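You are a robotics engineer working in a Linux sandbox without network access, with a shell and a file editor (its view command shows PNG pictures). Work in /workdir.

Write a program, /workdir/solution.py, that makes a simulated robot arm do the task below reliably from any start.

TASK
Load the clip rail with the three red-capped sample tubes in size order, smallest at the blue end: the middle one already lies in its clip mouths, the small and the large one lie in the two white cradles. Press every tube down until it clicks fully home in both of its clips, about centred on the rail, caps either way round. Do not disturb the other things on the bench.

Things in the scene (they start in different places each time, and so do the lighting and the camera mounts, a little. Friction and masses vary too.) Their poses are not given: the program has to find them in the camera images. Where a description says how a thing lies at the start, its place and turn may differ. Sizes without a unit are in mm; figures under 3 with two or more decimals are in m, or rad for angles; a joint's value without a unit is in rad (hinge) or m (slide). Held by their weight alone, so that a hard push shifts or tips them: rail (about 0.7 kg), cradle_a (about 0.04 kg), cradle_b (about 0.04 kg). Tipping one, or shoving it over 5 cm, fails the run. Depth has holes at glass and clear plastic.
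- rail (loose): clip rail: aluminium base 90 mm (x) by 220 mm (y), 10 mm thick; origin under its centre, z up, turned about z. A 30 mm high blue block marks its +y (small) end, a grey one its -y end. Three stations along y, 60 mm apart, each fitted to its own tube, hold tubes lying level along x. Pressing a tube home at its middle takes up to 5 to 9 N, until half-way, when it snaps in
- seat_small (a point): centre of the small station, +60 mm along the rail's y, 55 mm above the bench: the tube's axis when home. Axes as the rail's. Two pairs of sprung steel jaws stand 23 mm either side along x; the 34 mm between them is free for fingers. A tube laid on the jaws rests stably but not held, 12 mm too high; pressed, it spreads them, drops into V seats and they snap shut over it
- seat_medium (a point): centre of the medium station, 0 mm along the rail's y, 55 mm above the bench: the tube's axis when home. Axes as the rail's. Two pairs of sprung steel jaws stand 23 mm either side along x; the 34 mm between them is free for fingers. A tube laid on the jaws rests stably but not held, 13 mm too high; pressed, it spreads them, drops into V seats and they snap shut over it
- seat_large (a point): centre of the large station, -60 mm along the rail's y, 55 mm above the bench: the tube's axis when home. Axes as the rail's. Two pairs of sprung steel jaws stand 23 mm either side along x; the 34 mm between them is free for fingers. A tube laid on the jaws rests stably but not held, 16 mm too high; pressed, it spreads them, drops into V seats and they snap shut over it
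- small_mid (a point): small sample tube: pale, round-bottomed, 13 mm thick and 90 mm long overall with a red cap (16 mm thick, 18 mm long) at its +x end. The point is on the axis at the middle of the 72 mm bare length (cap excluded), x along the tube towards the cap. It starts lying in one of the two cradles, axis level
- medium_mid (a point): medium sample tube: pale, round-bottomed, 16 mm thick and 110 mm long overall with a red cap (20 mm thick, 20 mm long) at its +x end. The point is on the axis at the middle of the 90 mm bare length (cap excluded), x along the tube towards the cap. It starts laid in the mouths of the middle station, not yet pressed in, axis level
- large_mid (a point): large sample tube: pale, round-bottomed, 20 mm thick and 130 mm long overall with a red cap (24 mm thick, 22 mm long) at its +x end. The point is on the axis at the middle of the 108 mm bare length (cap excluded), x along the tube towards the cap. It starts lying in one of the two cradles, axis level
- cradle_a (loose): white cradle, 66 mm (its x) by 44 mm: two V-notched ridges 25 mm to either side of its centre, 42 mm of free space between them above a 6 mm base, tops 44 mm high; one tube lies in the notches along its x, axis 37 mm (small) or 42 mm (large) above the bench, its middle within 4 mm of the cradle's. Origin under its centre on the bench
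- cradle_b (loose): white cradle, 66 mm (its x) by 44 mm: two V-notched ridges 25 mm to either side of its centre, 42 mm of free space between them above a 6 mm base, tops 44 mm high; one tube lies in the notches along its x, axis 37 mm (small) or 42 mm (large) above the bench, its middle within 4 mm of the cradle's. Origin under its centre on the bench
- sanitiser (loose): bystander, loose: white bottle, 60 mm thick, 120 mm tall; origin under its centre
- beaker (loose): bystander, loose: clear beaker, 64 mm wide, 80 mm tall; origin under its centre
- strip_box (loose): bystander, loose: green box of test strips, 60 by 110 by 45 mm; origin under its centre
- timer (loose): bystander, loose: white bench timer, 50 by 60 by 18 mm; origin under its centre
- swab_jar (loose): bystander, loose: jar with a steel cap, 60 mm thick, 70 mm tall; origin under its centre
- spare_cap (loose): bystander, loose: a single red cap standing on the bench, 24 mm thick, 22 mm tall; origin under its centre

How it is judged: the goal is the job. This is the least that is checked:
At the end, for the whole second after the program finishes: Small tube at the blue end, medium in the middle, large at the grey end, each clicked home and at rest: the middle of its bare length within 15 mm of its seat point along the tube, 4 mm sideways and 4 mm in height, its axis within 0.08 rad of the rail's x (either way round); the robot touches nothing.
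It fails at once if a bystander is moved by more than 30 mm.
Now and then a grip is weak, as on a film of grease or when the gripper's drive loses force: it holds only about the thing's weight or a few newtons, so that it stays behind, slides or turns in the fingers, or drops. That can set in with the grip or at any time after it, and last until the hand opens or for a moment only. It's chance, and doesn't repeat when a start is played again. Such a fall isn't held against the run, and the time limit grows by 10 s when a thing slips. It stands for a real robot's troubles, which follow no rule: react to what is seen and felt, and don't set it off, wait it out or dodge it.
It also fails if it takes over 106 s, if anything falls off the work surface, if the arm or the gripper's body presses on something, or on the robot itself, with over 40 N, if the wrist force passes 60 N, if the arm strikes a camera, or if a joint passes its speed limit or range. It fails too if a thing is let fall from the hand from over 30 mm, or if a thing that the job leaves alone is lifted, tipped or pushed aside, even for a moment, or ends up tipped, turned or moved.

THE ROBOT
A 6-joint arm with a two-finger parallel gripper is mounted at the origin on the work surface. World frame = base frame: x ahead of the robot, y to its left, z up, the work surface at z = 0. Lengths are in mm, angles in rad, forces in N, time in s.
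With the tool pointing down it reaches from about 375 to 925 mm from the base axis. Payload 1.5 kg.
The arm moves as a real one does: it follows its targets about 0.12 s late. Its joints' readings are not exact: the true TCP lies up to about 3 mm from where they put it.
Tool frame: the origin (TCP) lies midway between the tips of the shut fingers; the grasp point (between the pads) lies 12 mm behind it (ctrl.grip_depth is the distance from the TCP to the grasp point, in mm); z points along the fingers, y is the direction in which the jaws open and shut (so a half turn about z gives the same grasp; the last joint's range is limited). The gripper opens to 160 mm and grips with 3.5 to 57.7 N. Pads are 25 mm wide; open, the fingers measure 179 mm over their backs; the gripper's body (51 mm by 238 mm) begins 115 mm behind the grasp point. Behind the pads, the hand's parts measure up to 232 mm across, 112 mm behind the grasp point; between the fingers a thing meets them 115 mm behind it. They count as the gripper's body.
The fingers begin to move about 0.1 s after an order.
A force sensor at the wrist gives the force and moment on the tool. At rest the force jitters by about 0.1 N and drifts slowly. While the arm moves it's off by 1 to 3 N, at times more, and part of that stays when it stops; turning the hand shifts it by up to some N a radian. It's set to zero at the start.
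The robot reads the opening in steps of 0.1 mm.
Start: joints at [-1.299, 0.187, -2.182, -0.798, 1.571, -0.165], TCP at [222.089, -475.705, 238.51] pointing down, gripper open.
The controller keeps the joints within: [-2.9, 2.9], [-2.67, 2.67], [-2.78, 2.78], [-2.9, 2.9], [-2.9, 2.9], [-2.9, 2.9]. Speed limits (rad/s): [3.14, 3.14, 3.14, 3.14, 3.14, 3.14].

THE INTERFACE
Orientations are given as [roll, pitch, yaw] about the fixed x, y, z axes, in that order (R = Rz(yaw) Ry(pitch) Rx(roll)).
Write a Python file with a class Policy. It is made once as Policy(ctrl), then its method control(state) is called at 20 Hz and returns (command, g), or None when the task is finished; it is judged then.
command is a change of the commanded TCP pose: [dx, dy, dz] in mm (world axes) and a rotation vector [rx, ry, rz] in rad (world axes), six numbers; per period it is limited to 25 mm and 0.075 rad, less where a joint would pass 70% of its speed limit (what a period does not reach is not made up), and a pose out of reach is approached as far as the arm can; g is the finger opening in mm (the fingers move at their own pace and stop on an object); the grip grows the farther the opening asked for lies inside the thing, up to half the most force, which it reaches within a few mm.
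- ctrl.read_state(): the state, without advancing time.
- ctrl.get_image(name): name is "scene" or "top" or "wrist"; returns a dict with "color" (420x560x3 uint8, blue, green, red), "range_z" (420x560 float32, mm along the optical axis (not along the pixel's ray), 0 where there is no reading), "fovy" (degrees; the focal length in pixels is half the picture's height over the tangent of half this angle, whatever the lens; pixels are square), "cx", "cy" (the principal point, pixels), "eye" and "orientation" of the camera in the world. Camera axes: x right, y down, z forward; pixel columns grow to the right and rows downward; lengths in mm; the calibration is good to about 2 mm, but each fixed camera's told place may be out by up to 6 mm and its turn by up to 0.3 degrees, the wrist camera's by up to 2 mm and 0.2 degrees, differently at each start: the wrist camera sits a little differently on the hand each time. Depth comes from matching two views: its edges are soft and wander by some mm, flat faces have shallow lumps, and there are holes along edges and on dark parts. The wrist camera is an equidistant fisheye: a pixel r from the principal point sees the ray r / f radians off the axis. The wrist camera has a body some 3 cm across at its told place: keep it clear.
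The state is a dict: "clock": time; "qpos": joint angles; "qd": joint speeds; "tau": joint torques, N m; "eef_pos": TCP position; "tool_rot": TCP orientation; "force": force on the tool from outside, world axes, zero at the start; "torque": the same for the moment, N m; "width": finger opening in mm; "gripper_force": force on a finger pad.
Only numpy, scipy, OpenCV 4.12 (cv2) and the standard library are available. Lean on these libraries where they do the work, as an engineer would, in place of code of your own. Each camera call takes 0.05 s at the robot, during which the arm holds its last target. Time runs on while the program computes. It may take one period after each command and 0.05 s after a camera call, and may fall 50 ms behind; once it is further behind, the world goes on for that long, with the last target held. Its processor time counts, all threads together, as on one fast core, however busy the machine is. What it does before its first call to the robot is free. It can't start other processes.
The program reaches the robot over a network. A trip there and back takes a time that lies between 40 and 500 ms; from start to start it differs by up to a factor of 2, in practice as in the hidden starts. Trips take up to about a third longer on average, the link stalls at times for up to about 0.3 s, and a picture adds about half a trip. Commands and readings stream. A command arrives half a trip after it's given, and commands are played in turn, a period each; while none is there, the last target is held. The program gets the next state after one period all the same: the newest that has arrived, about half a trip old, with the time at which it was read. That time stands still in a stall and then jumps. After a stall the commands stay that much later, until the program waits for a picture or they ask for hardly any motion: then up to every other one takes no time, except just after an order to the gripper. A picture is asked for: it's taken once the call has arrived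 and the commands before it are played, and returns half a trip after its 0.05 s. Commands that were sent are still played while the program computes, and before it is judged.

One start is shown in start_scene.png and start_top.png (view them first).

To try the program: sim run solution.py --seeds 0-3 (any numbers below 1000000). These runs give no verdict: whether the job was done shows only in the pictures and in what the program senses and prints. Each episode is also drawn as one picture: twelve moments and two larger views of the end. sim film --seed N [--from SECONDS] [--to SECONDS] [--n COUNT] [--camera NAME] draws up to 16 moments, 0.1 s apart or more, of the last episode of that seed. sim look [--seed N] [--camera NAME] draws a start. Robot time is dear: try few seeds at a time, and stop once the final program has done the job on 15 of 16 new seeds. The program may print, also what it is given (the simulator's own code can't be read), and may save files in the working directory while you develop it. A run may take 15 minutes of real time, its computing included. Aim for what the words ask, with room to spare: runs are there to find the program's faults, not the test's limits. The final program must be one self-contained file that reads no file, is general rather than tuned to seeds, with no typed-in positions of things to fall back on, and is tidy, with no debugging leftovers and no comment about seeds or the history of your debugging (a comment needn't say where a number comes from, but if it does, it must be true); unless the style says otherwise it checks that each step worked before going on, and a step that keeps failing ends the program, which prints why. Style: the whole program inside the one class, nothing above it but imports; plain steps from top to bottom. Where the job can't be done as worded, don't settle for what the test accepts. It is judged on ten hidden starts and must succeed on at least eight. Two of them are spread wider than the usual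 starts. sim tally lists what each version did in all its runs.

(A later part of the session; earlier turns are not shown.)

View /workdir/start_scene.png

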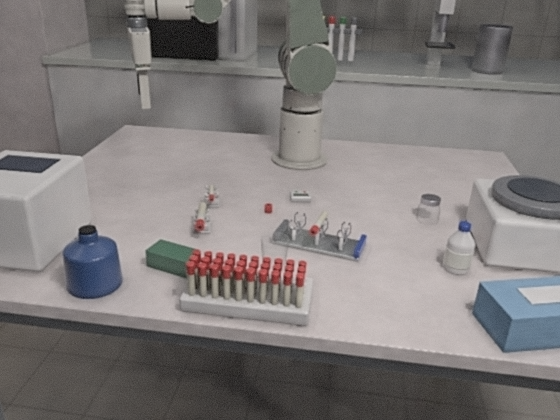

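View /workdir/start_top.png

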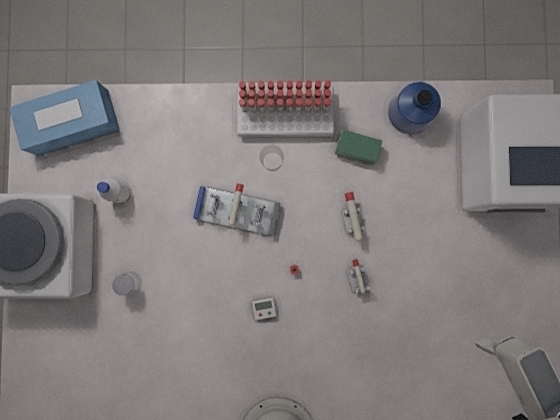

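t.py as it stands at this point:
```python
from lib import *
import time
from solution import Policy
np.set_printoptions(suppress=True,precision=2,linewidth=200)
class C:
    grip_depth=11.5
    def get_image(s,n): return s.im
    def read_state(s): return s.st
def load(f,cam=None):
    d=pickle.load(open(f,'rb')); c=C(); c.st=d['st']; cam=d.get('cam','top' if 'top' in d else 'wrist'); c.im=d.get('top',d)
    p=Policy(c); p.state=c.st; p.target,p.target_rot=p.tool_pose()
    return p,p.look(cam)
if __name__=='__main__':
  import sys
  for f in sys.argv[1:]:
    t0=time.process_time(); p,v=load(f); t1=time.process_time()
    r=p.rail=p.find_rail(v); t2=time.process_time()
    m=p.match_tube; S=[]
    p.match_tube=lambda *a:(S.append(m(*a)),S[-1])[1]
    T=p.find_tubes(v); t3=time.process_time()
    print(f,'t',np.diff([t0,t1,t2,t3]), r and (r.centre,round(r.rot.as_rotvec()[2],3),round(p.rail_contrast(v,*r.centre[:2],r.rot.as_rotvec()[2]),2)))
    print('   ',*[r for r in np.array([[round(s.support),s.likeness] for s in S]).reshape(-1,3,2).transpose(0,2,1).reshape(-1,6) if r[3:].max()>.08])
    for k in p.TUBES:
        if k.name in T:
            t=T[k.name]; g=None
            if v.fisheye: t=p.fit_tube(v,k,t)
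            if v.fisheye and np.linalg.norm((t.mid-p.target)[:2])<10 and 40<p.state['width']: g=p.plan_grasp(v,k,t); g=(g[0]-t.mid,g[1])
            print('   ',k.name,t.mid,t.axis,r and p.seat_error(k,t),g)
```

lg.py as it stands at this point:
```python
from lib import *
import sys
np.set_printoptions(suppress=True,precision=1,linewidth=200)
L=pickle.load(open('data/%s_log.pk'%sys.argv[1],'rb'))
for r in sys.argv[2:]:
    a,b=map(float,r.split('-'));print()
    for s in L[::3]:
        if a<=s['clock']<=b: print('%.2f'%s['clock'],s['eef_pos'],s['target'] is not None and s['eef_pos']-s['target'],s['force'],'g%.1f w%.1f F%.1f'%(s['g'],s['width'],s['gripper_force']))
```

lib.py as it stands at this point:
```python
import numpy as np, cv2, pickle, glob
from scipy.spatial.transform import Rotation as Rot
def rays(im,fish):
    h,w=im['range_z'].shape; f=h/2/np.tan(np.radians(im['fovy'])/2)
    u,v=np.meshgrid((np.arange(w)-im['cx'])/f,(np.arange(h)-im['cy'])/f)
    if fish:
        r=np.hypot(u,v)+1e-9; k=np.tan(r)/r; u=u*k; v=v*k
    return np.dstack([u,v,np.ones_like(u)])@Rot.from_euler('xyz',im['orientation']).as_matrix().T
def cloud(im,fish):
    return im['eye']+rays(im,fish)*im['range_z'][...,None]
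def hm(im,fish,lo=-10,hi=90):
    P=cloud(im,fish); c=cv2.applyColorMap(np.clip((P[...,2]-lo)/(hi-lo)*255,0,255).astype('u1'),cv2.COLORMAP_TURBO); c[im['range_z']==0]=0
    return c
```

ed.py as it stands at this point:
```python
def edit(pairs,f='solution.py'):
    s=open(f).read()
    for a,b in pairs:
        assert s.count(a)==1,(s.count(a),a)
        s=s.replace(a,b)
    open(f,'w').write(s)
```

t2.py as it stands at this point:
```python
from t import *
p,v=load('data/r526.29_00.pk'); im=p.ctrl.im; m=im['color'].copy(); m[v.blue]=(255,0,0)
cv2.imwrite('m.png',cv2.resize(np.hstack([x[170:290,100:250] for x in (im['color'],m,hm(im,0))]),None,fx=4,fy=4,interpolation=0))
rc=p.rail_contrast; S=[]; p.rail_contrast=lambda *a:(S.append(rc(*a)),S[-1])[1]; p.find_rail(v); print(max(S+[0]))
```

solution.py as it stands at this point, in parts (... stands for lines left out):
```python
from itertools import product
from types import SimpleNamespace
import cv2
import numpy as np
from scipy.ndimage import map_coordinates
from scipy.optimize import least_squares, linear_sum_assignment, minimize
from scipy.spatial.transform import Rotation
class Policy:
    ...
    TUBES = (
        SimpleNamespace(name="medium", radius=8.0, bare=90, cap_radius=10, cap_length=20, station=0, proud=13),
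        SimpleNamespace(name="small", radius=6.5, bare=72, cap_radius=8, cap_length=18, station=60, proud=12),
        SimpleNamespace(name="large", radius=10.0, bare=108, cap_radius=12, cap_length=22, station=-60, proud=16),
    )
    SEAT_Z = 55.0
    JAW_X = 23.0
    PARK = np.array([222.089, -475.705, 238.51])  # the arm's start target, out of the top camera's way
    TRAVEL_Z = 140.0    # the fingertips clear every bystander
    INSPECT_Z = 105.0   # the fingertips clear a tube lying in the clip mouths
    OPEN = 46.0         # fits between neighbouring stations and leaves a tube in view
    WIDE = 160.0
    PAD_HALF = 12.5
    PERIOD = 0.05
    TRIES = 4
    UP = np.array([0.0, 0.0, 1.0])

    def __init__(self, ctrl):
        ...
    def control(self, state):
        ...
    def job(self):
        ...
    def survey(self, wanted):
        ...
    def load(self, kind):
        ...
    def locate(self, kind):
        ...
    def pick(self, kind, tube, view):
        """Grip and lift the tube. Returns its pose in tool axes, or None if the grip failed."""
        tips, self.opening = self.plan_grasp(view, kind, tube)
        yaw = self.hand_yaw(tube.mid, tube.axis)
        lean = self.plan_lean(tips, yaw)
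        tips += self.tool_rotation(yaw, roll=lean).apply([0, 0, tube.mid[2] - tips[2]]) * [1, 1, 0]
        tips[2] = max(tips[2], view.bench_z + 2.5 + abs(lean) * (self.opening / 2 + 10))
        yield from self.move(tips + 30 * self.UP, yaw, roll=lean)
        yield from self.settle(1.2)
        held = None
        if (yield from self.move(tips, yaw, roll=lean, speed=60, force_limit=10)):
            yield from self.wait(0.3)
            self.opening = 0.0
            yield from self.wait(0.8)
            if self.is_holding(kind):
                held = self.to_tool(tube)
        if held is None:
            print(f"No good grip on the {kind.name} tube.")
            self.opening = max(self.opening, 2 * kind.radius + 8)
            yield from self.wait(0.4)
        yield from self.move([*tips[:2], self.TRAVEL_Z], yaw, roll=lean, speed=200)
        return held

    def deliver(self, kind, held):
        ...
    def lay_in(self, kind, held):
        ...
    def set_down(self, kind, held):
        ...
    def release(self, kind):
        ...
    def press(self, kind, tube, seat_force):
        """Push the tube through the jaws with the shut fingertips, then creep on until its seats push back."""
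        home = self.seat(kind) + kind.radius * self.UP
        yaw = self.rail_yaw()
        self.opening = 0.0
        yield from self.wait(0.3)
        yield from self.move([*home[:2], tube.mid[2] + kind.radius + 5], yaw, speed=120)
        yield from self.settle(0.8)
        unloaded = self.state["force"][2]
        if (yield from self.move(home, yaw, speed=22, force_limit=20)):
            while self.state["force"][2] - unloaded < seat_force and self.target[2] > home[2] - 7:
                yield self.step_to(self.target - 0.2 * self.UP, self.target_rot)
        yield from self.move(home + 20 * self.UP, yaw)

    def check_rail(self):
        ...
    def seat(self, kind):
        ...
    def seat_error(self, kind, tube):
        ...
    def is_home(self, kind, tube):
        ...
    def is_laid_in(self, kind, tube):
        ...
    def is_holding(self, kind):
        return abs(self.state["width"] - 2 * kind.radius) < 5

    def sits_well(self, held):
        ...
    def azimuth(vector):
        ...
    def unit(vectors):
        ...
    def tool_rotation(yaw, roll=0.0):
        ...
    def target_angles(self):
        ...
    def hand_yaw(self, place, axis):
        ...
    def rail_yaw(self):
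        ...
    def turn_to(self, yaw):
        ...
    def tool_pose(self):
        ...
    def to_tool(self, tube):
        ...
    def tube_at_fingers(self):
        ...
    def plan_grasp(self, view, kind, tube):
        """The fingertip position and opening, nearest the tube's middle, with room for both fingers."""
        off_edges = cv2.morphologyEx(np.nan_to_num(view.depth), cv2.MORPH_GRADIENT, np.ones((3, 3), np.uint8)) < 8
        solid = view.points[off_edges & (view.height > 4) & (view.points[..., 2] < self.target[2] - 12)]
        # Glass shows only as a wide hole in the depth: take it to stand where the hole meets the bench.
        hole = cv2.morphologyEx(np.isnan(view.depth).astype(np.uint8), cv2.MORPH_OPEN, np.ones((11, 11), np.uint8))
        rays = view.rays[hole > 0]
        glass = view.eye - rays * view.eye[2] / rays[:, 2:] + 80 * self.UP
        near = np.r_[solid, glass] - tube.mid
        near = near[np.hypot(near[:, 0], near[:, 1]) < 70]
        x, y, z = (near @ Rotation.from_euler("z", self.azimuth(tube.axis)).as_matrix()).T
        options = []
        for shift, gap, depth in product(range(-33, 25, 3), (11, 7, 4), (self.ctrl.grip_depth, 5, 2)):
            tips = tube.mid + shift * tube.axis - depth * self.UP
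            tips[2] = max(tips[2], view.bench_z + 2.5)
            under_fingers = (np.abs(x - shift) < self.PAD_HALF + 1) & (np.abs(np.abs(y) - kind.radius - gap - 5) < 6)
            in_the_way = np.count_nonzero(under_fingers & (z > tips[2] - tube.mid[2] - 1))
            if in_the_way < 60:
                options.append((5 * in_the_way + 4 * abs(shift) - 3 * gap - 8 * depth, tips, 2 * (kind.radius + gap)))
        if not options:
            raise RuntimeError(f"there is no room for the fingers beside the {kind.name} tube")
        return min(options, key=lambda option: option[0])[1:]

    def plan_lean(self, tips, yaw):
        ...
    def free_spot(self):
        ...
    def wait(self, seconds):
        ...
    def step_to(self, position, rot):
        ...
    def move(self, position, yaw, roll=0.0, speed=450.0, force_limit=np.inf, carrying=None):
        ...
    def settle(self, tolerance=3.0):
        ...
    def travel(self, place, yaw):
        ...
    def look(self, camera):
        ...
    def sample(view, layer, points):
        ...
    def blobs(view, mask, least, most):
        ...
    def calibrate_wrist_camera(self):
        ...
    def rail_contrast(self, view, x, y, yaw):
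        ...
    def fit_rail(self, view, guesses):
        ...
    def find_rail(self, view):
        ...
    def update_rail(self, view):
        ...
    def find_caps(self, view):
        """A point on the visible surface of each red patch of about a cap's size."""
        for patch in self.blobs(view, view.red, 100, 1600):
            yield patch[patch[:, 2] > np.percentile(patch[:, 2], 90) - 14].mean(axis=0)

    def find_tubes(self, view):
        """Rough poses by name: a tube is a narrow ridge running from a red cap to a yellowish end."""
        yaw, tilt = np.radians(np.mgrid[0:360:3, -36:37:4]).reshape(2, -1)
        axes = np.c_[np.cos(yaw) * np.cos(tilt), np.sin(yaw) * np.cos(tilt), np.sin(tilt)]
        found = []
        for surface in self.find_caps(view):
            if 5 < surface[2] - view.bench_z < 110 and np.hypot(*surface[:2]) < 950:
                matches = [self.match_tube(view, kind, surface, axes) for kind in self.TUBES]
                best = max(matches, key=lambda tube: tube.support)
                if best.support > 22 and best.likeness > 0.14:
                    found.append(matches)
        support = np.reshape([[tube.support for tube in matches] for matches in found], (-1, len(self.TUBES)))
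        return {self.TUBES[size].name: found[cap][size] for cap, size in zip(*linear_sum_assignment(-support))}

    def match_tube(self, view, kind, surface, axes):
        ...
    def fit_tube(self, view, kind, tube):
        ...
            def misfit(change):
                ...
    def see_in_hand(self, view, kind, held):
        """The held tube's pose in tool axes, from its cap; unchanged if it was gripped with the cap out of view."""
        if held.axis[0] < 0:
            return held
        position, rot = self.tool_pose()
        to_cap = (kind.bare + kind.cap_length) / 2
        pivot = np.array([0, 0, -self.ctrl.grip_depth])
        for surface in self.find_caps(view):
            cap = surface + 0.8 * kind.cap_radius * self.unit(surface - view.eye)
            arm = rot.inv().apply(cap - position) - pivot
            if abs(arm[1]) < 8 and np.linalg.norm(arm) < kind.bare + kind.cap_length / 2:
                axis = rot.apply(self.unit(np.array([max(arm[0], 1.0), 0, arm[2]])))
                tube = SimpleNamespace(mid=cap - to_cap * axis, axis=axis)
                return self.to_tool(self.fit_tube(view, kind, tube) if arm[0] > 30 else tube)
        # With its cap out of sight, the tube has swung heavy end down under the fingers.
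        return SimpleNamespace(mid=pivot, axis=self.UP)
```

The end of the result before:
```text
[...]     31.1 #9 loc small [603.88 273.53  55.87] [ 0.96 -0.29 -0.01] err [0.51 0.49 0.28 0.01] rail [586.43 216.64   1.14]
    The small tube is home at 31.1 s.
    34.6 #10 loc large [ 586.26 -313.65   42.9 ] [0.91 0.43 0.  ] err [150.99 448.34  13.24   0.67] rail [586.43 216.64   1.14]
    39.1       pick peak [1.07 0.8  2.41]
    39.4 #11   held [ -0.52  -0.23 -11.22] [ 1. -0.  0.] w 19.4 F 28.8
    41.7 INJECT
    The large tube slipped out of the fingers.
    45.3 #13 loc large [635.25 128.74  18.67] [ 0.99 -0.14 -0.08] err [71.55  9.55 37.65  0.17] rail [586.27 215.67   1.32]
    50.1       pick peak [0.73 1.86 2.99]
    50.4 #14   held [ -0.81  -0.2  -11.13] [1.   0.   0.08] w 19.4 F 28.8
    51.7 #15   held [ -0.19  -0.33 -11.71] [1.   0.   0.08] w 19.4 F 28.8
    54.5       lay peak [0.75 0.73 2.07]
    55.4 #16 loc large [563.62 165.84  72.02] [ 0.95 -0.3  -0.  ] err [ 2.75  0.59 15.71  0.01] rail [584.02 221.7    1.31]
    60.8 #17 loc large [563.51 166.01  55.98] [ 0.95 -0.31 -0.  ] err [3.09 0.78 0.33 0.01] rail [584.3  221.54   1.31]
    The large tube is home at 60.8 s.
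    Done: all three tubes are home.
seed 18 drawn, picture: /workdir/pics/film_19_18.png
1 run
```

```bash
cd /workdir; python3 t.py data/r506.47_09.pk data/r490.85_{08,09,11,12}.pk; python3 lg.py r490.85 26.3-29.3 33-35.5; python3 -c "
from lib import *
o=[]
for f in ('506.47_09','490.85_13','533.08_13'):
    im=pickle.load(open('data/r%s.pk'%f,'rb')); o.append(np.hstack([x[100:320,120:420] for x in(im['color'],hm(im,1))]))
cv2.imwrite('m.png',cv2.resize(np.vstack(o),None,fx=2.2,fy=2.2))"
```

View /workdir/m.png

```text
data/r506.47_09.pk t [0.02 0.04 0.03] (array([610.8 , 204.35,   0.55]), np.float64(-0.09), np.float64(0.57))
    [22.   24.   31.    0.32  0.42  0.42] [28.   37.   24.    0.13  0.36  0.04] [53.   41.   44.    0.65  0.72  0.33]
    medium [609.19 204.31  55.44] [ 1.   -0.09 -0.  ] [1.6  0.18 0.11 0.  ] None
    small [616.39 220.39  17.47] [0.99 0.11 0.02] [ 4.12 43.52 38.08  0.2 ] (array([-32.78,  -3.7 ,  -2.78]), 35.0)
    large [865.7   33.43  61.84] [ 0.04 -0.83  0.55] [269.24  87.32   6.29   0.99] None
data/r490.85_08.pk t [0.01 0.03 0.03] (array([547.04, 218.3 ,  -0.53]), np.float64(-0.104), np.float64(0.48))
    [29.   39.   22.    0.21  0.53  0.06] [40.   42.   33.    0.41  0.7   0.17] [53.   42.   46.    0.69  0.66  0.48]
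    medium [541.44 218.51  54.74] [ 1.   -0.09 -0.  ] [5.59 0.38 0.28 0.01] None
    small [627.72  64.09   6.45] [ 0.99 -0.11  0.02] [ 96.28 204.99  48.02   0.03] None
    large [ 473.91 -173.97   41.29] [ 0.98  0.2  -0.  ] [ 31.95 337.75  13.18   0.31] None
data/r490.85_09.pk t [0.01 0.03 0.03] (array([546.77, 216.97,  -0.5 ]), np.float64(-0.099), np.float64(0.37))
    [34.   42.   24.    0.24  0.57  0.07] [15.   22.   10.    0.    0.17  0.  ] [52.   43.   41.    0.58  0.67  0.29]
    medium [ 483.88 -170.3    43.5 ] [ 0.98  0.18 -0.  ] [ 24.28 391.59  11.     0.27] None
    small [630.29  64.05   6.48] [ 0.99 -0.13  0.02] [ 98.24 203.91  48.01   0.04] (array([ 0.  ,  0.  , -4.49]), 35.0)
data/r490.85_11.pk t [0.01 0.02 0.03] (array([547.39, 218.27,  -0.51]), np.float64(-0.094), np.float64(0.34))
    [27.   35.   21.    0.18  0.46  0.05] [ 8.   21.    3.    0.    0.15  0.  ] [53.   43.   41.    0.68  0.67  0.3 ]
    medium [ 484.1  -170.58   43.4 ] [ 0.98  0.19 -0.  ] [ 26.63 393.07  11.09   0.28] None
    small [624.76  65.21   6.31] [ 0.96 -0.27  0.02] [ 91.35 205.15  48.18   0.18] None
data/r490.85_12.pk t [0.01 0.02 0.03] (array([546.65, 215.75,  -0.55]), np.float64(-0.108), np.float64(0.32))
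    [34.   42.   25.    0.25  0.57  0.07] [52.   41.   60.    0.65  0.59  0.62]
    small [625.06  65.42   6.39] [ 0.96 -0.28  0.02] [ 94.15 201.01  48.06   0.17] (array([ 0.  ,  0.  , -4.44]), 35.0)
    large [ 473.27 -174.55   41.38] [0.98 0.2  0.  ] [ 30.92 335.93  13.07   0.3 ] None

26.38 [632.   63.9  30.9] [ 1.1  0.  12.5] [0.7 0.7 0.1] g35.0 w35.0 F0.0
26.53 [630.6  64.   23.2] [-0.3  0.1 13.3] [0.7 0.6 0. ] g35.0 w35.0 F0.0
26.68 [630.5  63.9  14.1] [-0.4  0.  10.1] [0.3 0.6 0.2] g35.0 w35.0 F0.0
26.83 [630.3  63.9   6.3] [-0.5  0.   4.2] [0.9 0.4 0.1] g35.0 w35.0 F0.0
26.98 [630.5  63.9   2.3] [-0.4  0.   0.3] [0.3 0.1 0.1] g35.0 w35.0 F0.0
27.13 [631.   63.9   2.2] [0.1 0.  0.2] [0.4 0.1 0.4] g35.0 w35.0 F0.0
27.28 [631.   63.9   2.2] [0.2 0.  0.2] [0.2 0.3 0.2] g0.0 w35.0 F0.0
27.43 [631.   63.9   2.2] [0.2 0.  0.2] [0.2 0.3 0.2] g0.0 w33.6 F0.0
27.58 [631.1  63.9   2.2] [0.2 0.  0.2] [0.2 0.3 0.3] g0.0 w12.3 F28.9
27.73 [631.1  63.9   2.2] [0.2 0.  0.2] [0.1 0.2 0.2] g0.0 w12.3 F28.8
27.88 [631.1  63.9   2.2] [0.2 0.  0.2] [0.3 0.3 0.4] g0.0 w12.3 F28.8
28.03 [631.1  63.9   2.2] [0.2 0.  0.1] [-0.   0.   0.8] g0.0 w12.3 F28.8
28.18 [631.1  63.9   2.2] [ 0.2  0.  -3.4] [0.1 0.1 1.1] g0.0 w12.3 F28.8
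28.33 [630.8  63.9   2.3] [ -0.    0.  -15.4] [ 0.8  0.3 -0.1] g0.0 w12.3 F28.8
28.48 [630.   63.9   8.6] [ -0.9   0.  -30.3] [-0.2  0.4 -0.8] g0.0 w12.5 F15.1
28.63 [630.4  63.9  25.9] [ -0.5  -0.  -40.3] [-0.2  0.1 -0.8] g0.0 w12.7 F10.7
28.78 [630.7  63.9  50.9] [ -0.1  -0.  -43.6] [ 0.6  0.1 -0.1] g0.0 w12.7 F10.7
28.93 [630.9  63.9  79.7] [  0.   -0.  -38.5] [ 1.1 -0.2  0.4] g0.0 w1.4 F0.0
29.08 [630.4  64.  106.5] [ -0.4   0.1 -26.9] [-0.5  0.5  0.4] g0.0 w0.5 F0.0
29.23 [630.8  64.  127.6] [ -0.1   0.1 -11.9] [0.4 0.6 1.5] g0.0 w0.5 F0.0

33.04 [625.4  65.2  20.3] [-0.2  0.1 12.8] [0.  0.4 0.3] g35.0 w35.0 F0.0
33.19 [625.2  65.2  11.2] [-0.4  0.1  8.3] [ 0.1  0.2 -0. ] g35.0 w35.0 F0.0
33.34 [625.1  65.2   4.4] [-0.5  0.1  2.5] [ 0.4 -0.3 -0.2] g35.0 w35.0 F0.0
33.49 [625.4  65.2   2. ] [-0.2  0.   0. ] [ 0.  -0.1 -0.2] g35.0 w35.0 F0.0
33.64 [625.9  65.2   2.2] [0.3 0.  0.3] [ 0.2 -0.1  0.2] g35.0 w35.0 F0.0
33.79 [625.9  65.2   2.2] [0.2 0.  0.3] [ 0.2 -0.   0.1] g0.0 w35.0 F0.0
33.94 [625.8  65.2   2.2] [0.2 0.  0.2] [-0.   0.2  0.1] g0.0 w26.8 F0.0
34.09 [625.8  65.2   2.2] [0.2 0.  0.2] [0.3 0.1 0. ] g0.0 w12.3 F28.8
34.24 [625.8  65.2   2.2] [0.2 0.  0.2] [0.2 0.2 0. ] g0.0 w12.3 F28.8
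34.39 [625.8  65.2   2.2] [0.2 0.  0.2] [0.  0.1 0.3] g0.0 w12.3 F28.8
34.54 [625.8  65.2   2.1] [ 0.2  0.  -0.3] [-0.   0.3  1.1] g0.0 w12.3 F28.8
34.69 [625.8  65.2   2.1] [ 0.2  0.  -6.3] [-0.1 -0.   0.9] g0.0 w12.3 F28.8
34.84 [625.   65.2   3. ] [ -0.6   0.  -20.8] [-0.3  0.3 -0.9] g0.0 w12.3 F28.8
34.99 [624.8  65.2  13.3] [ -0.8   0.  -34.3] [ 0.4 -0.4 -1.4] g0.0 w12.3 F28.8
35.14 [625.4  65.2  33.6] [ -0.2   0.  -42.1] [ 0.5  0.1 -1.3] g0.0 w12.3 F28.8
35.29 [625.6  65.2  60.2] [ -0.    0.  -42.8] [ 0.3  0.7 -0.5] g0.0 w12.3 F28.8
35.44 [625.   65.3  88.7] [ -0.6   0.1 -35.6] [ 0.3  0.8 -0.3] g0.0 w12.3 F28.8
```

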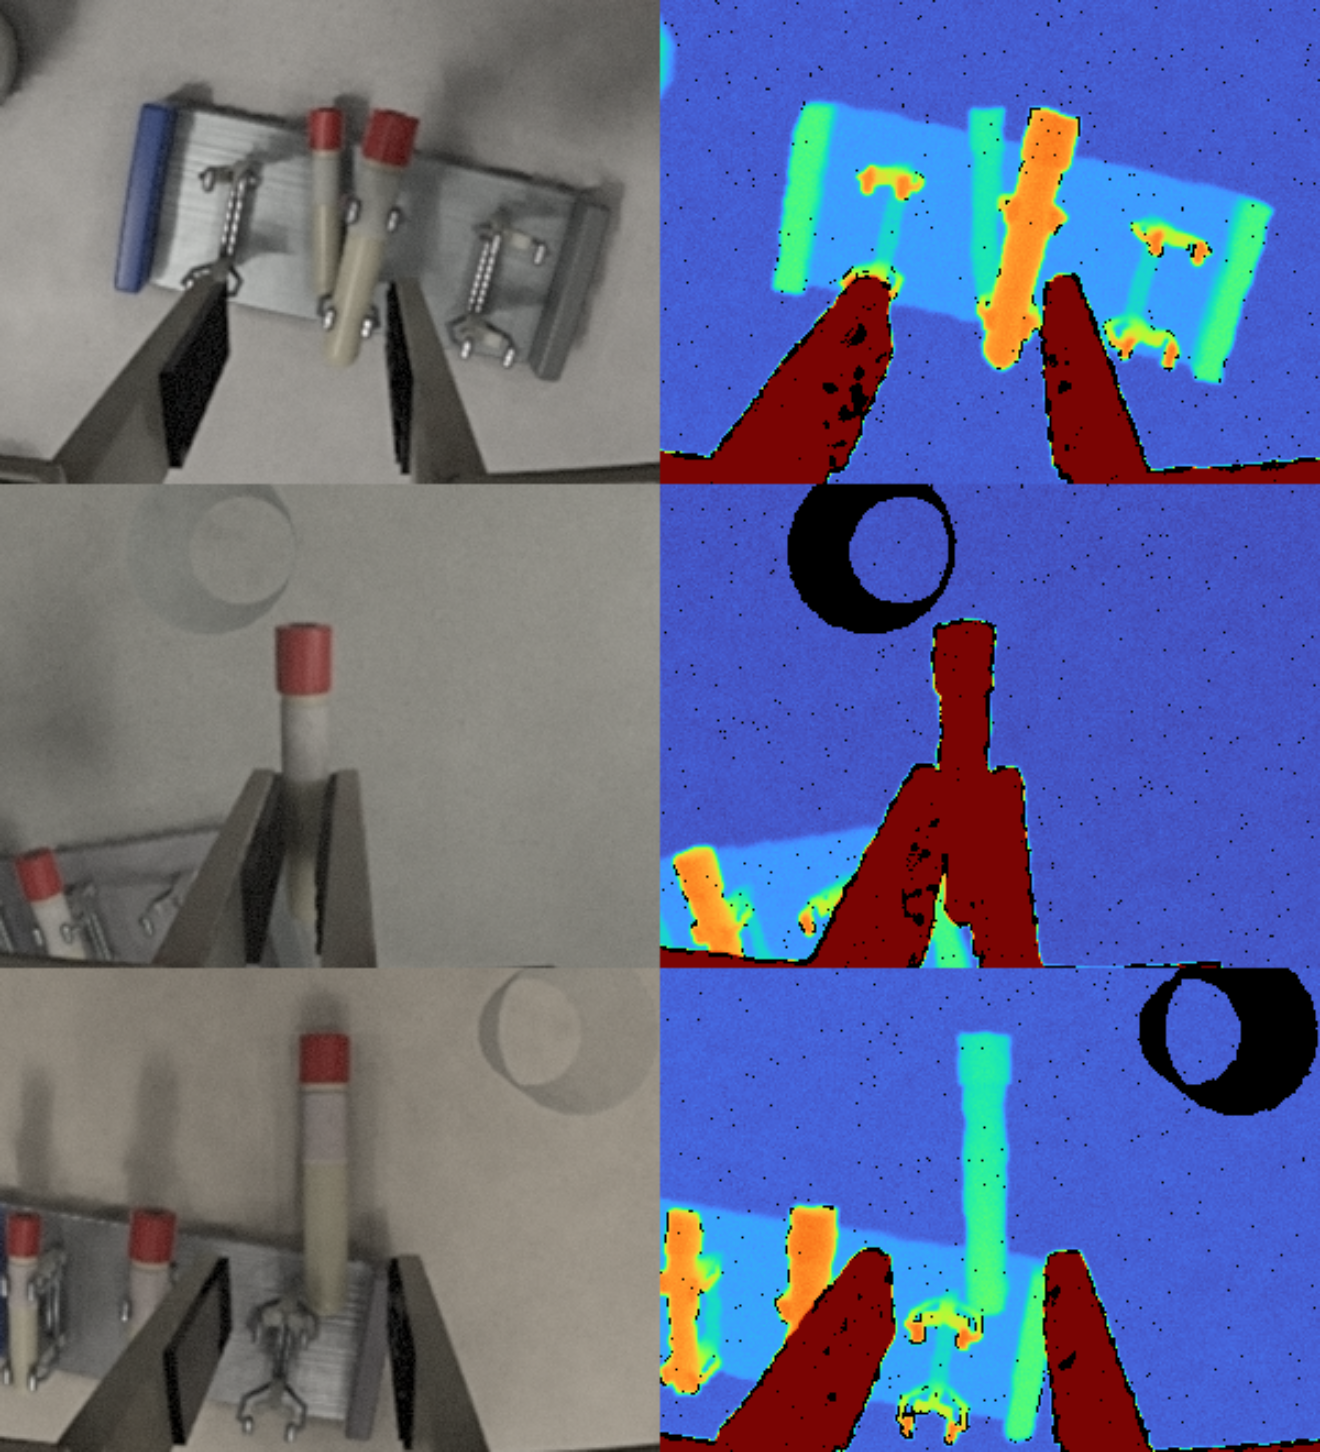

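```bash
cd /workdir; python3 - <<'E'
from ed import edit
s=open('solution.py').read()
def between(a,b): return s[s.index(a):s.index(b)]
edit([
("        near = near[np.hypot(near[:, 0], near[:, 1]) < 70]\n","""        near = near[np.hypot(near[:, 0], near[:, 1]) < 70]
        near = near[np.linalg.norm(np.cross(near, tube.axis), axis=1) > kind.cap_radius + 2]
"""),
("""            under_fingers = (np.abs(x - shift) < self.PAD_HALF + 1) & (np.abs(np.abs(y) - kind.radius - gap - 5) < 6)
            in_the_way = np.count_nonzero(under_fingers &""","""            swept = (np.abs(x - shift) < self.PAD_HALF + 1) & (np.abs(y) < kind.radius + gap + 11)
            in_the_way = np.count_nonzero(swept &"""),
("in_the_way < 60","in_the_way < 40"),
("with room for both fingers.","with room for the fingers to shut."),
("OPEN = 46.0         # fits between neighbouring stations and leaves a tube in view","OPEN = 66.0         # leaves a tube and the space beside it in view"),
("""        self.opening = 0.0
        yield from self.wait(0.3)""","""        self.opening = 0.0
        yield from self.wait(0.4)"""),
("self.move(tips + 30 * self.UP, yaw, roll=lean)","self.move([*tips[:2], max(tips[2] + 30, 70)], yaw, roll=lean)"),
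("view.bench_z < 110","view.bench_z < 95"),
("""abs(self.state["width"] - 2 * kind.radius) < 5""","""2 * kind.radius - 3 < self.state["width"] < 2 * kind.cap_radius + 1"""),
("        pivot = np.array([0, 0, -self.ctrl.grip_depth])\n","""        pivot = np.array([0, 0, np.clip(held.mid[2], -self.ctrl.grip_depth, 0)])
        x, y, _ = np.moveaxis((view.points - position) @ rot.as_matrix(), -1, 0)
        view.points[(x < self.PAD_HALF + 3) & (np.abs(y) > kind.radius / 2)] = np.nan  # leave out the fingers
"""),
])
E
python3 t.py data/r*_[012]?.pk 2>&1| grep '^    [sml].*array\|Error' | sed 's/\[.*(array/ /' | sort | uniq -c; python3 t.py data/r5[123]*_[012]?.pk 2>&1| grep '^    [sml].*array\|Error' | sed 's/\[.*(array/ /' | sort | uniq -c
cat > t2.py <<'E'
from t import *
from types import SimpleNamespace as N
for f in sorted(glob.glob('data/r*_[012]?.pk')):
    w=pickle.load(open(f,'rb'))['st']['width']
    if 11<w<21:
        p,v=load(f); h=p.see_in_hand(v,p.TUBES[1 if w<15 else 2],N(mid=np.array([0,0,-4.5 if '490.85_1' in f and w<15 else -11.5]),axis=[1,0,0])); print(f,w.__round__(),h.mid,h.axis)
E
python3 t2.py | awk 'NR<8||NR%3==0'
```

```text
     15     large  ([  0. ,   0. , -11.5]), 42.0)
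     19     medium  ([  0. ,   0. , -11.5]), 38.0)
      1     medium  ([  2.84,  -0.96, -11.51]), 38.0)
      1     raise RuntimeError(f"there is no room for the fingers beside the {kind.name} tube")
     14     small  ([  0. ,   0. , -11.5]), 35.0)
      1     small  ([ 0.  ,  0.  , -4.44]), 35.0)
      1     small  ([ 0.  ,  0.  , -4.49]), 35.0)
      1 RuntimeError: there is no room for the fingers beside the small tube
     15     large  ([  0. ,   0. , -11.5]), 42.0)
      1     large  ([ 0.  ,  0.  , -8.23]), 42.0)
     26     medium  ([  0. ,   0. , -11.5]), 38.0)
     18     small  ([  0. ,   0. , -11.5]), 35.0)
data/r490.85_07.pk 12 [ -1.22  -0.24 -12.  ] [ 1.   -0.01  0.01]
data/r490.85_13.pk 12 [-1.21 -0.19 -4.66] [ 1.   -0.   -0.02]
data/r490.85_14.pk 12 [-1.07 -0.76 -4.74] [ 1.    0.01 -0.02]
data/r490.85_19.pk 19 [ -0.98  -0.49 -11.9 ] [ 1. -0.  0.]
data/r490.85_20.pk 19 [ -1.09  -0.47 -11.92] [ 1. -0.  0.]
data/r492.23_06.pk 12 [  0.    0.  -11.5] [0. 0. 1.]
data/r492.23_07.pk 12 [  0.47  -0.34 -12.14] [ 1.   -0.02  0.  ]
data/r492.23_15.pk 19 [  0.15  -0.84 -11.94] [ 1. -0. -0.]
data/r498.56_10.pk 19 [ -1.47  -1.51 -11.57] [ 1. -0.  0.]
data/r502.85_06.pk 12 [ -0.76   0.68 -11.31] [ 1.   -0.01  0.01]
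data/r506.47_07.pk 12 [  1.03  -0.17 -11.81] [ 1.   -0.    0.01]
data/r510.69_10.pk 19 [  0.68  -0.65 -11.42] [1. 0. 0.]
data/r516.71_08.pk 12 [  0.27  -0.09 -11.7 ] [ 1.   -0.    0.01]
data/r526.29_07.pk 12 [ -0.18   1.1  -11.27] [ 1. -0.  0.]
data/r531.90_05.pk 12 [ 0.55 -1.9  -7.85] [0.98 0.   0.19]
data/r531.90_12.pk 19 [ 0.5  -2.02 -8.27] [ 1.    0.   -0.01]
data/r533.08_07.pk 12 [ -0.94   0.81 -11.41] [ 1.   -0.01  0.01]
data/r533.08_15.pk 19 [ -0.48   0.1  -11.69] [1.   0.   0.08]
/workdir/solution.py:527: RuntimeWarning: Mean of empty slice.
  yield patch[patch[:, 2] > np.percentile(patch[:, 2], 90) - 14].mean(axis=0)
numpy/_core/_methods.py:136: RuntimeWarning: invalid value encountered in divide
  ret = um.true_divide(
```

```bash
cd /workdir; python3 - <<'E'
from ed import edit
edit([
("        x, y, _ = np.moveaxis((view.points - position)","        caps = self.find_caps(view)\n        x, y, _ = np.moveaxis((view.points - position)"),
("""fingers
        for surface in self.find_caps(view):""","""fingers
        for surface in caps:"""),
("""        for patch in self.blobs(view, view.red, 100, 1600):
            yield patch[patch[:, 2] > np.percentile(patch[:, 2], 90) - 14].mean(axis=0)
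""","""        return [patch[patch[:, 2] > np.percentile(patch[:, 2], 90) - 14].mean(axis=0)
                for patch in self.blobs(view, view.red, 100, 1600)]
"""),
])
E
python3 t2.py | grep -c '0. 0. 1.'
cat > inj_hang.py <<'E'

Dev=Policy
class Policy(Dev):
    done=False
    def plan_lean(s,tips,yaw):
        l=super().plan_lean(tips,yaw); print('lean',l); return 0.3 if s.opening<36 and tips[2]>15 else l
    def plan_grasp(s,v,k,t):
        tips,o=super().plan_grasp(v,k,t)
        return (tips-4*t.axis if k.name=='large' and not s.done else tips),o
    def pick(s,kind,tube,v):
        r=yield from super().pick(kind,tube,v)
        if kind.name=='large' and not s.done:
            s.done=True
            for g in (19.9,19.97,19.995):
                s.opening=g; yield from s.wait(.6); print(s.state['width'],s.state['gripper_force'])
            s.opening=0; yield from s.wait(.3)
        return r
E
cat solution.py devtail.py inj_hang.py > d1.py; sim run d1.py --seeds 5 | cut -c1-150
```

```text
0
seed 5: ran (77.99 s, 0.72 s of it while the program computed)
  peaks (forces smoothed over 0.04 s; joint_speed as a share of its limit): {'wrist_N': 8.94, 'joint_speed': 0.31}
  printed:
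    tag r506.09
    5.2 #2 loc medium [610.62 190.43  65.66] [ 0.99 -0.14 -0.  ] err [ 3.46  0.2  13.67  0.  ] rail [614.07 190.12  -3.01]
    8.7       press peak [2.89 1.72 5.6 ]
    9.4 #3 loc medium [610.68 190.42  52.09] [ 0.99 -0.14 -0.  ] err [3.56 0.69 0.11 0.  ] rail [614.3  190.61  -3.01]
    The medium tube is home at 9.4 s.
    11.9 #4 loc small [436.87 -93.69  34.22] [ 0.99 -0.15  0.  ] err [135.95 366.3   17.76   0.01] rail [614.3  190.61  -3.01]
    lean 0.0
    16.9       pick peak [0.74 1.33 1.99]
    17.2 #5   held [ -0.45  -0.38 -13.16] [ 1.   -0.01  0.  ] w 12.3 F 28.8
    20.1 #6   held [ -0.55  -0.02 -13.1 ] [ 1.   -0.01  0.01] w 12.3 F 28.8
    23.0       lay peak [1.01 1.76 2.04]
    23.9 #7 loc small [624.28 249.4   63.53] [ 0.99 -0.14 -0.  ] err [ 1.53  0.35 11.61  0.  ] rail [614.18 189.88  -3.08]
    27.3       press peak [1.88 0.79 7.92]
    28.0 #8 loc small [624.79 249.54  52.01] [ 0.99 -0.15 -0.  ] err [1.63 0.07 0.1  0.  ] rail [614.35 190.36  -3.09]
    The small tube is home at 28.0 s.
    31.7 #9 loc large [ 529.83 -382.61   38.84] [ 0.99 -0.16  0.  ] err [  0.64 519.17  13.07   0.01] rail [614.35 190.36  -3.09]
    lean 0.0
    36.5       pick peak [1.06 1.18 2.81]
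    19.887999999999998 1.3184952177107334
    20.000999999999998 0.069255530834198
    20.000999999999998 0.0
    38.6 #10   held [  0.     0.   -11.44] [0. 0. 1.] w 11.8 F 0.0
    The large tube slipped out of the fingers.
    The large tube is not under the hand; searching the bench.
    44.5 #14 loc large [ 490.28 -375.66   33.6 ] [-0.91  0.15 -0.38] err [ 39.5  518.12  18.31   0.38] rail [614.35 190.36  -3.09]
    lean 0.0
    49.5       pick peak [1.18 1.32 2.09]
    49.7 #15   held [ -0.02  -0.09 -11.45] [-0.92  0.    0.38] w 19.4 F 28.8
    The large tube is askew in the fingers; setting it down to grip it again.
    54.6       setdown peak [ 5.48  3.7  10.48]
    56.7 #17 loc large [ 488.7  -269.04    7.76] [-0.87  0.48  0.02] err [ 56.75 412.89  44.15   0.35] rail [614.35 190.36  -3.09]
    lean 0.0
    62.5       pick peak [1.28 0.96 1.81]
    62.8 #18   held [-0.09  0.01 -8.2 ] [-1.    0.   -0.02] w 19.4 F 28.8
    65.8 #19   held [-0.09  0.01 -8.2 ] [-1.    0.   -0.02] w 19.4 F 28.8
    68.6       lay peak [0.76 0.73 2.57]
    69.5 #20 loc large [603.31 131.52  68.17] [-0.99  0.14  0.  ] err [ 1.97  0.25 16.15  0.  ] rail [613.8  190.37  -2.98]
    73.2       press peak [3.2  0.92 8.15]
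    73.9 #21 loc large [605.28 131.2   52.1 ] [-0.99  0.14  0.  ] err [0.13 0.23 0.08 0.  ] rail [614.18 190.3   -2.98]
    The large tube is home at 73.9 s.
    Done: all three tubes are home.
seed 5 drawn, picture: /workdir/pics/film_20_5.png
1 run
```

```bash
cd /workdir; cat > inj_hang.py <<'E'

Dev=Policy
class Policy(Dev):
    done=False
    TUBES=Dev.TUBES
    def load(s,k):
        if k.name=='large': yield from super().load(k)
    def check_rail(s): yield np.zeros(6)
    def plan_grasp(s,v,k,t):
        tips,o=super().plan_grasp(v,k,t)
        return (tips-4*t.axis if not s.done else tips),o
    def pick(s,kind,tube,v):
        r=yield from super().pick(kind,tube,v)
        if not s.done:
            s.done=True
            for g in np.arange(19.86,19.97,.01):
                s.opening=g; yield from s.wait(.5); s.opening=19; yield from s.wait(.2)
                if s.see_in_hand(s.look('wrist'),kind,r).axis[2]>.85: break
            s.opening=0; yield from s.wait(.3)
        return r
E
cat solution.py devtail.py inj_hang.py > d1.py; sim run d1.py --seeds 19 | cut -c1-150
```

```text
seed 19: ran (33.7 s, 0.24 s of it while the program computed)
  peaks (forces smoothed over 0.04 s; joint_speed as a share of its limit): {'wrist_N': 25.01, 'joint_speed': 0.36}
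  printed:
    tag r523.29
    8.1 #3 loc large [ 531.72 -406.3    40.68] [ 0.99 -0.13  0.01] err [285.96 527.3   12.79   0.17] rail [430.   238.95  -1.53]
    12.9       pick peak [0.8  0.7  2.34]
    13.6 #4   held [  3.53  -0.37 -11.78] [1. 0. 0.] w 19.9 F 2.0
    14.6 #5   held [  3.6   -0.34 -11.82] [ 1. -0.  0.] w 19.9 F 1.8
    15.6 #6   held [  3.58  -0.34 -11.81] [1. 0. 0.] w 19.9 F 1.7
    16.5 #7   held [  3.61  -0.28 -11.79] [ 1.  0. -0.] w 19.9 F 1.5
    17.5 #8   held [  3.59  -0.32 -11.82] [1. 0. 0.] w 19.9 F 1.3
    18.4 #9   held [  3.6   -0.22 -11.81] [1. 0. 0.] w 19.9 F 1.2
    19.4 #10   held [  3.58  -0.32 -11.82] [1. 0. 0.] w 19.9 F 1.0
    20.4 #11   held [  3.59  -0.21 -11.79] [ 1. -0.  0.] w 20.0 F 0.8
    21.3 #12   held [ 4.01 -0.21 -9.91] [ 1.   -0.    0.09] w 20.0 F 0.7
    22.3 #13   held [  0.     0.   -11.41] [0. 0. 1.] w 20.0 F 0.5
    22.8 #14   held [  0.     0.   -11.41] [0. 0. 1.] w 19.3 F 28.8
    The large tube is askew in the fingers; setting it down to grip it again.
    27.7       setdown peak [ 4.18  4.07 26.75]
    The large tube is not under the hand; searching the bench.
    Stopped: the top camera does not show the large tube.
seed 19 drawn, picture: /workdir/pics/film_21_19.png
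1 run
```

```bash
cd /workdir; sim film --seed 19 --from 24.5 --to 30.5 --n 16 --camera wrist; python3 lg.py r523.29 24.5-30;  python3 t.py data/r523.29_1[56].pk; python3 -c "
from lib import *
o=[]
for f in ('14','15','16'):
    im=pickle.load(open('data/r523.29_%s.pk'%f,'rb')); o.append(np.hstack([x[100:350,120:480] for x in(im['color'],hm(im,f!='16',-10,200 if f=='14' else 90))]))
cv2.imwrite('m.png',cv2.resize(np.vstack(o),None,fx=2,fy=2))"
```

View /workdir/m.png

View /workdir/pics/part_2_19.png

```text
picture: /workdir/pics/part_2_19.png

24.51 [ 493.4 -354.   164.9] [ 32.  -42.9   0.3] [ 0.2  0.6 -1.3] g0.0 w19.8 F5.8
24.66 [ 472.3 -324.8  165.3] [ 16.6 -20.9   0.7] [ 0.3  0.9 -1.5] g0.0 w19.8 F5.8
24.81 [ 458.9 -307.4  165.7] [ 2.5 -3.1  2.5] [-0.7  1.3 -0.7] g0.0 w19.8 F5.8
24.96 [ 456.3 -304.5  165.8] [-8.9  5.7 16.8] [-0.2  0.4 -0.6] g0.0 w19.8 F5.8
25.11 [ 459.4 -306.6  161.5] [-23.   15.   40.1] [-1.   0.7  0.3] g0.0 w19.8 F5.8
25.26 [ 471.3 -314.7  141.9] [-28.3  18.4  48.2] [-0.   0.5 -0.3] g0.0 w19.8 F5.8
25.41 [ 488.3 -326.1  111.2] [-20.2  13.   31.8] [-0.5  0.6 -1.3] g0.0 w19.8 F5.8
25.56 [ 502.1 -335.2   84.9] [-7.2  4.4  6.9] [ 0.5 -0.5 -2. ] g0.0 w19.8 F5.8
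25.71 [ 507.9 -339.    76. ] [-1.4  0.6 -2. ] [ 0.1 -0.1 -0.9] g0.0 w19.8 F5.8
25.86 [ 509.1 -339.5   77.7] [-0.2  0.1 -0.3] [-0.1  0.1 -0.5] g0.0 w19.8 F5.8
26.01 [ 509.4 -339.7   78.6] [ 0.1 -0.2  2.3] [-0.   0.4 -0.6] g0.0 w19.8 F5.8
26.16 [ 509.7 -339.9   78.7] [ 0.4 -0.3  7.2] [-0.1  0.4 -0.8] g0.0 w19.8 F5.8
26.31 [ 509.8 -340.1   76. ] [ 0.5 -0.5  9.8] [-0.1  0.4  0.2] g0.0 w19.8 F5.8
26.46 [ 509.8 -340.1   70.2] [ 0.5 -0.5  6.8] [ 0.2 -0.4 -0.3] g0.0 w19.5 F5.8
26.61 [ 512.8 -342.7   69.7] [ 3.5 -3.2 -0.1] [-3.7  2.9 22.8] g0.0 w18.0 F27.5
26.76 [ 513.8 -343.5   69.6] [ 4.6 -4.  -0. ] [-0.7  1.7 19.7] g19.5 w17.7 F27.7
26.91 [ 510.2 -340.1   69.7] [ 1.6 -1.   0.3] [ 0.2  0.8 -0. ] g19.5 w19.0 F0.3
27.06 [ 509.  -339.2   68.9] [ 0.3 -0.  -0.8] [ 0.1 -0.  -0.2] g19.5 w19.4 F0.1
27.21 [ 508.4 -338.8   68.7] [-0.2  0.4 -1. ] [-0.1  0.1 -0.5] g19.5 w19.5 F0.1
27.36 [ 508.7 -339.    69.3] [-0.   0.2 -0.3] [ 0.   0.3 -0.5] g34.0 w19.5 F0.1
27.51 [ 508.7 -339.1   69.6] [ 0.1  0.1 -0.1] [ 0.1  0.1 -0.5] g34.0 w19.8 F0.0
27.66 [ 508.8 -339.1   69.7] [0.1 0.1 0. ] [ 0.2  0.3 -0.2] g34.0 w32.9 F0.0
27.81 [ 508.7 -339.1   69.7] [ 0.1  0.1 -5.9] [ 0.3  0.4 -0.3] g66.0 w33.9 F0.0
27.96 [ 508.3 -338.7   69.9] [ -0.3   0.4 -29.9] [ 0.3  0.2 -0.6] g66.0 w39.6 F0.0
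28.11 [ 506.9 -337.5   80.2] [ -1.8   1.7 -47.6] [-0.1 -0.2 -1.9] g66.0 w63.1 F0.0
28.26 [ 507.9 -338.3  108.9] [ -0.8   0.9 -30.8] [-0.3  0.3 -0.7] g66.0 w65.9 F0.0
28.41 [ 509.6 -339.7  135.7] [ 0.9 -0.5 -4.3] [-0.2 -0.3  1.4] g66.0 w66.0 F0.0
28.56 [ 509.  -339.2  141.2] [ 0.3 -0.1  1.2] [ 0.1 -0.1  0.4] g66.0 w66.0 F0.0
28.97 [ 508.4 -338.7  139.4] [-0.2  0.4 -0.9] [-0.1  0.2 -0.3] g66.0 w66.0 F0.0
29.12 [ 508.5 -338.8  139.4] [ -0.2   0.4 -10.8] [-0.1  0.1 -0.4] g66.0 w66.0 F0.0
29.27 [ 507.7 -338.4  140.4] [ -0.9   0.8 -37.4] [-0.   0.3 -1.7] g66.0 w66.0 F0.0
29.42 [ 507.3 -338.1  156. ] [ -1.4   1.1 -55.4] [-0.5  0.1 -1. ] g66.0 w66.0 F0.0
29.57 [ 508.2 -338.9  188.3] [ -0.4   0.3 -45.4] [-0.2 -0.3 -0.3] g66.0 w66.0 F0.0
29.72 [ 509.5 -339.9  221.8] [  0.8  -0.7 -16.7] [ 0.2 -0.4  1.3] g66.0 w66.0 F0.0
29.87 [ 509.9 -340.2  239.4] [3.9 1.3 0.9] [-0.1 -0.1  1.1] g66.0 w66.0 F0.0
data/r523.29_15.pk t [0.02 0.02 0.01] None
    [29.   39.   21.    0.22  0.57  0.06]
    small [ 557.13 -228.39   36.26] [ 0.9  -0.44 -0.  ] None None
data/r523.29_16.pk t [0.01 0.06 0.03] (array([430.32, 239.07,  -1.64]), np.float64(-0.306), np.float64(0.44))
    [25.   37.   17.    0.12  0.37  0.01] [38.   35.   33.    0.36  0.45  0.19]
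    medium [423.08 241.34  64.04] [ 0.95 -0.31  0.  ] [ 7.59  0.01 10.68  0.01] None
    small [ 565.2  -226.52   30.21] [ 0.89 -0.45  0.  ] [268.79 463.37  23.15   0.16] None
```

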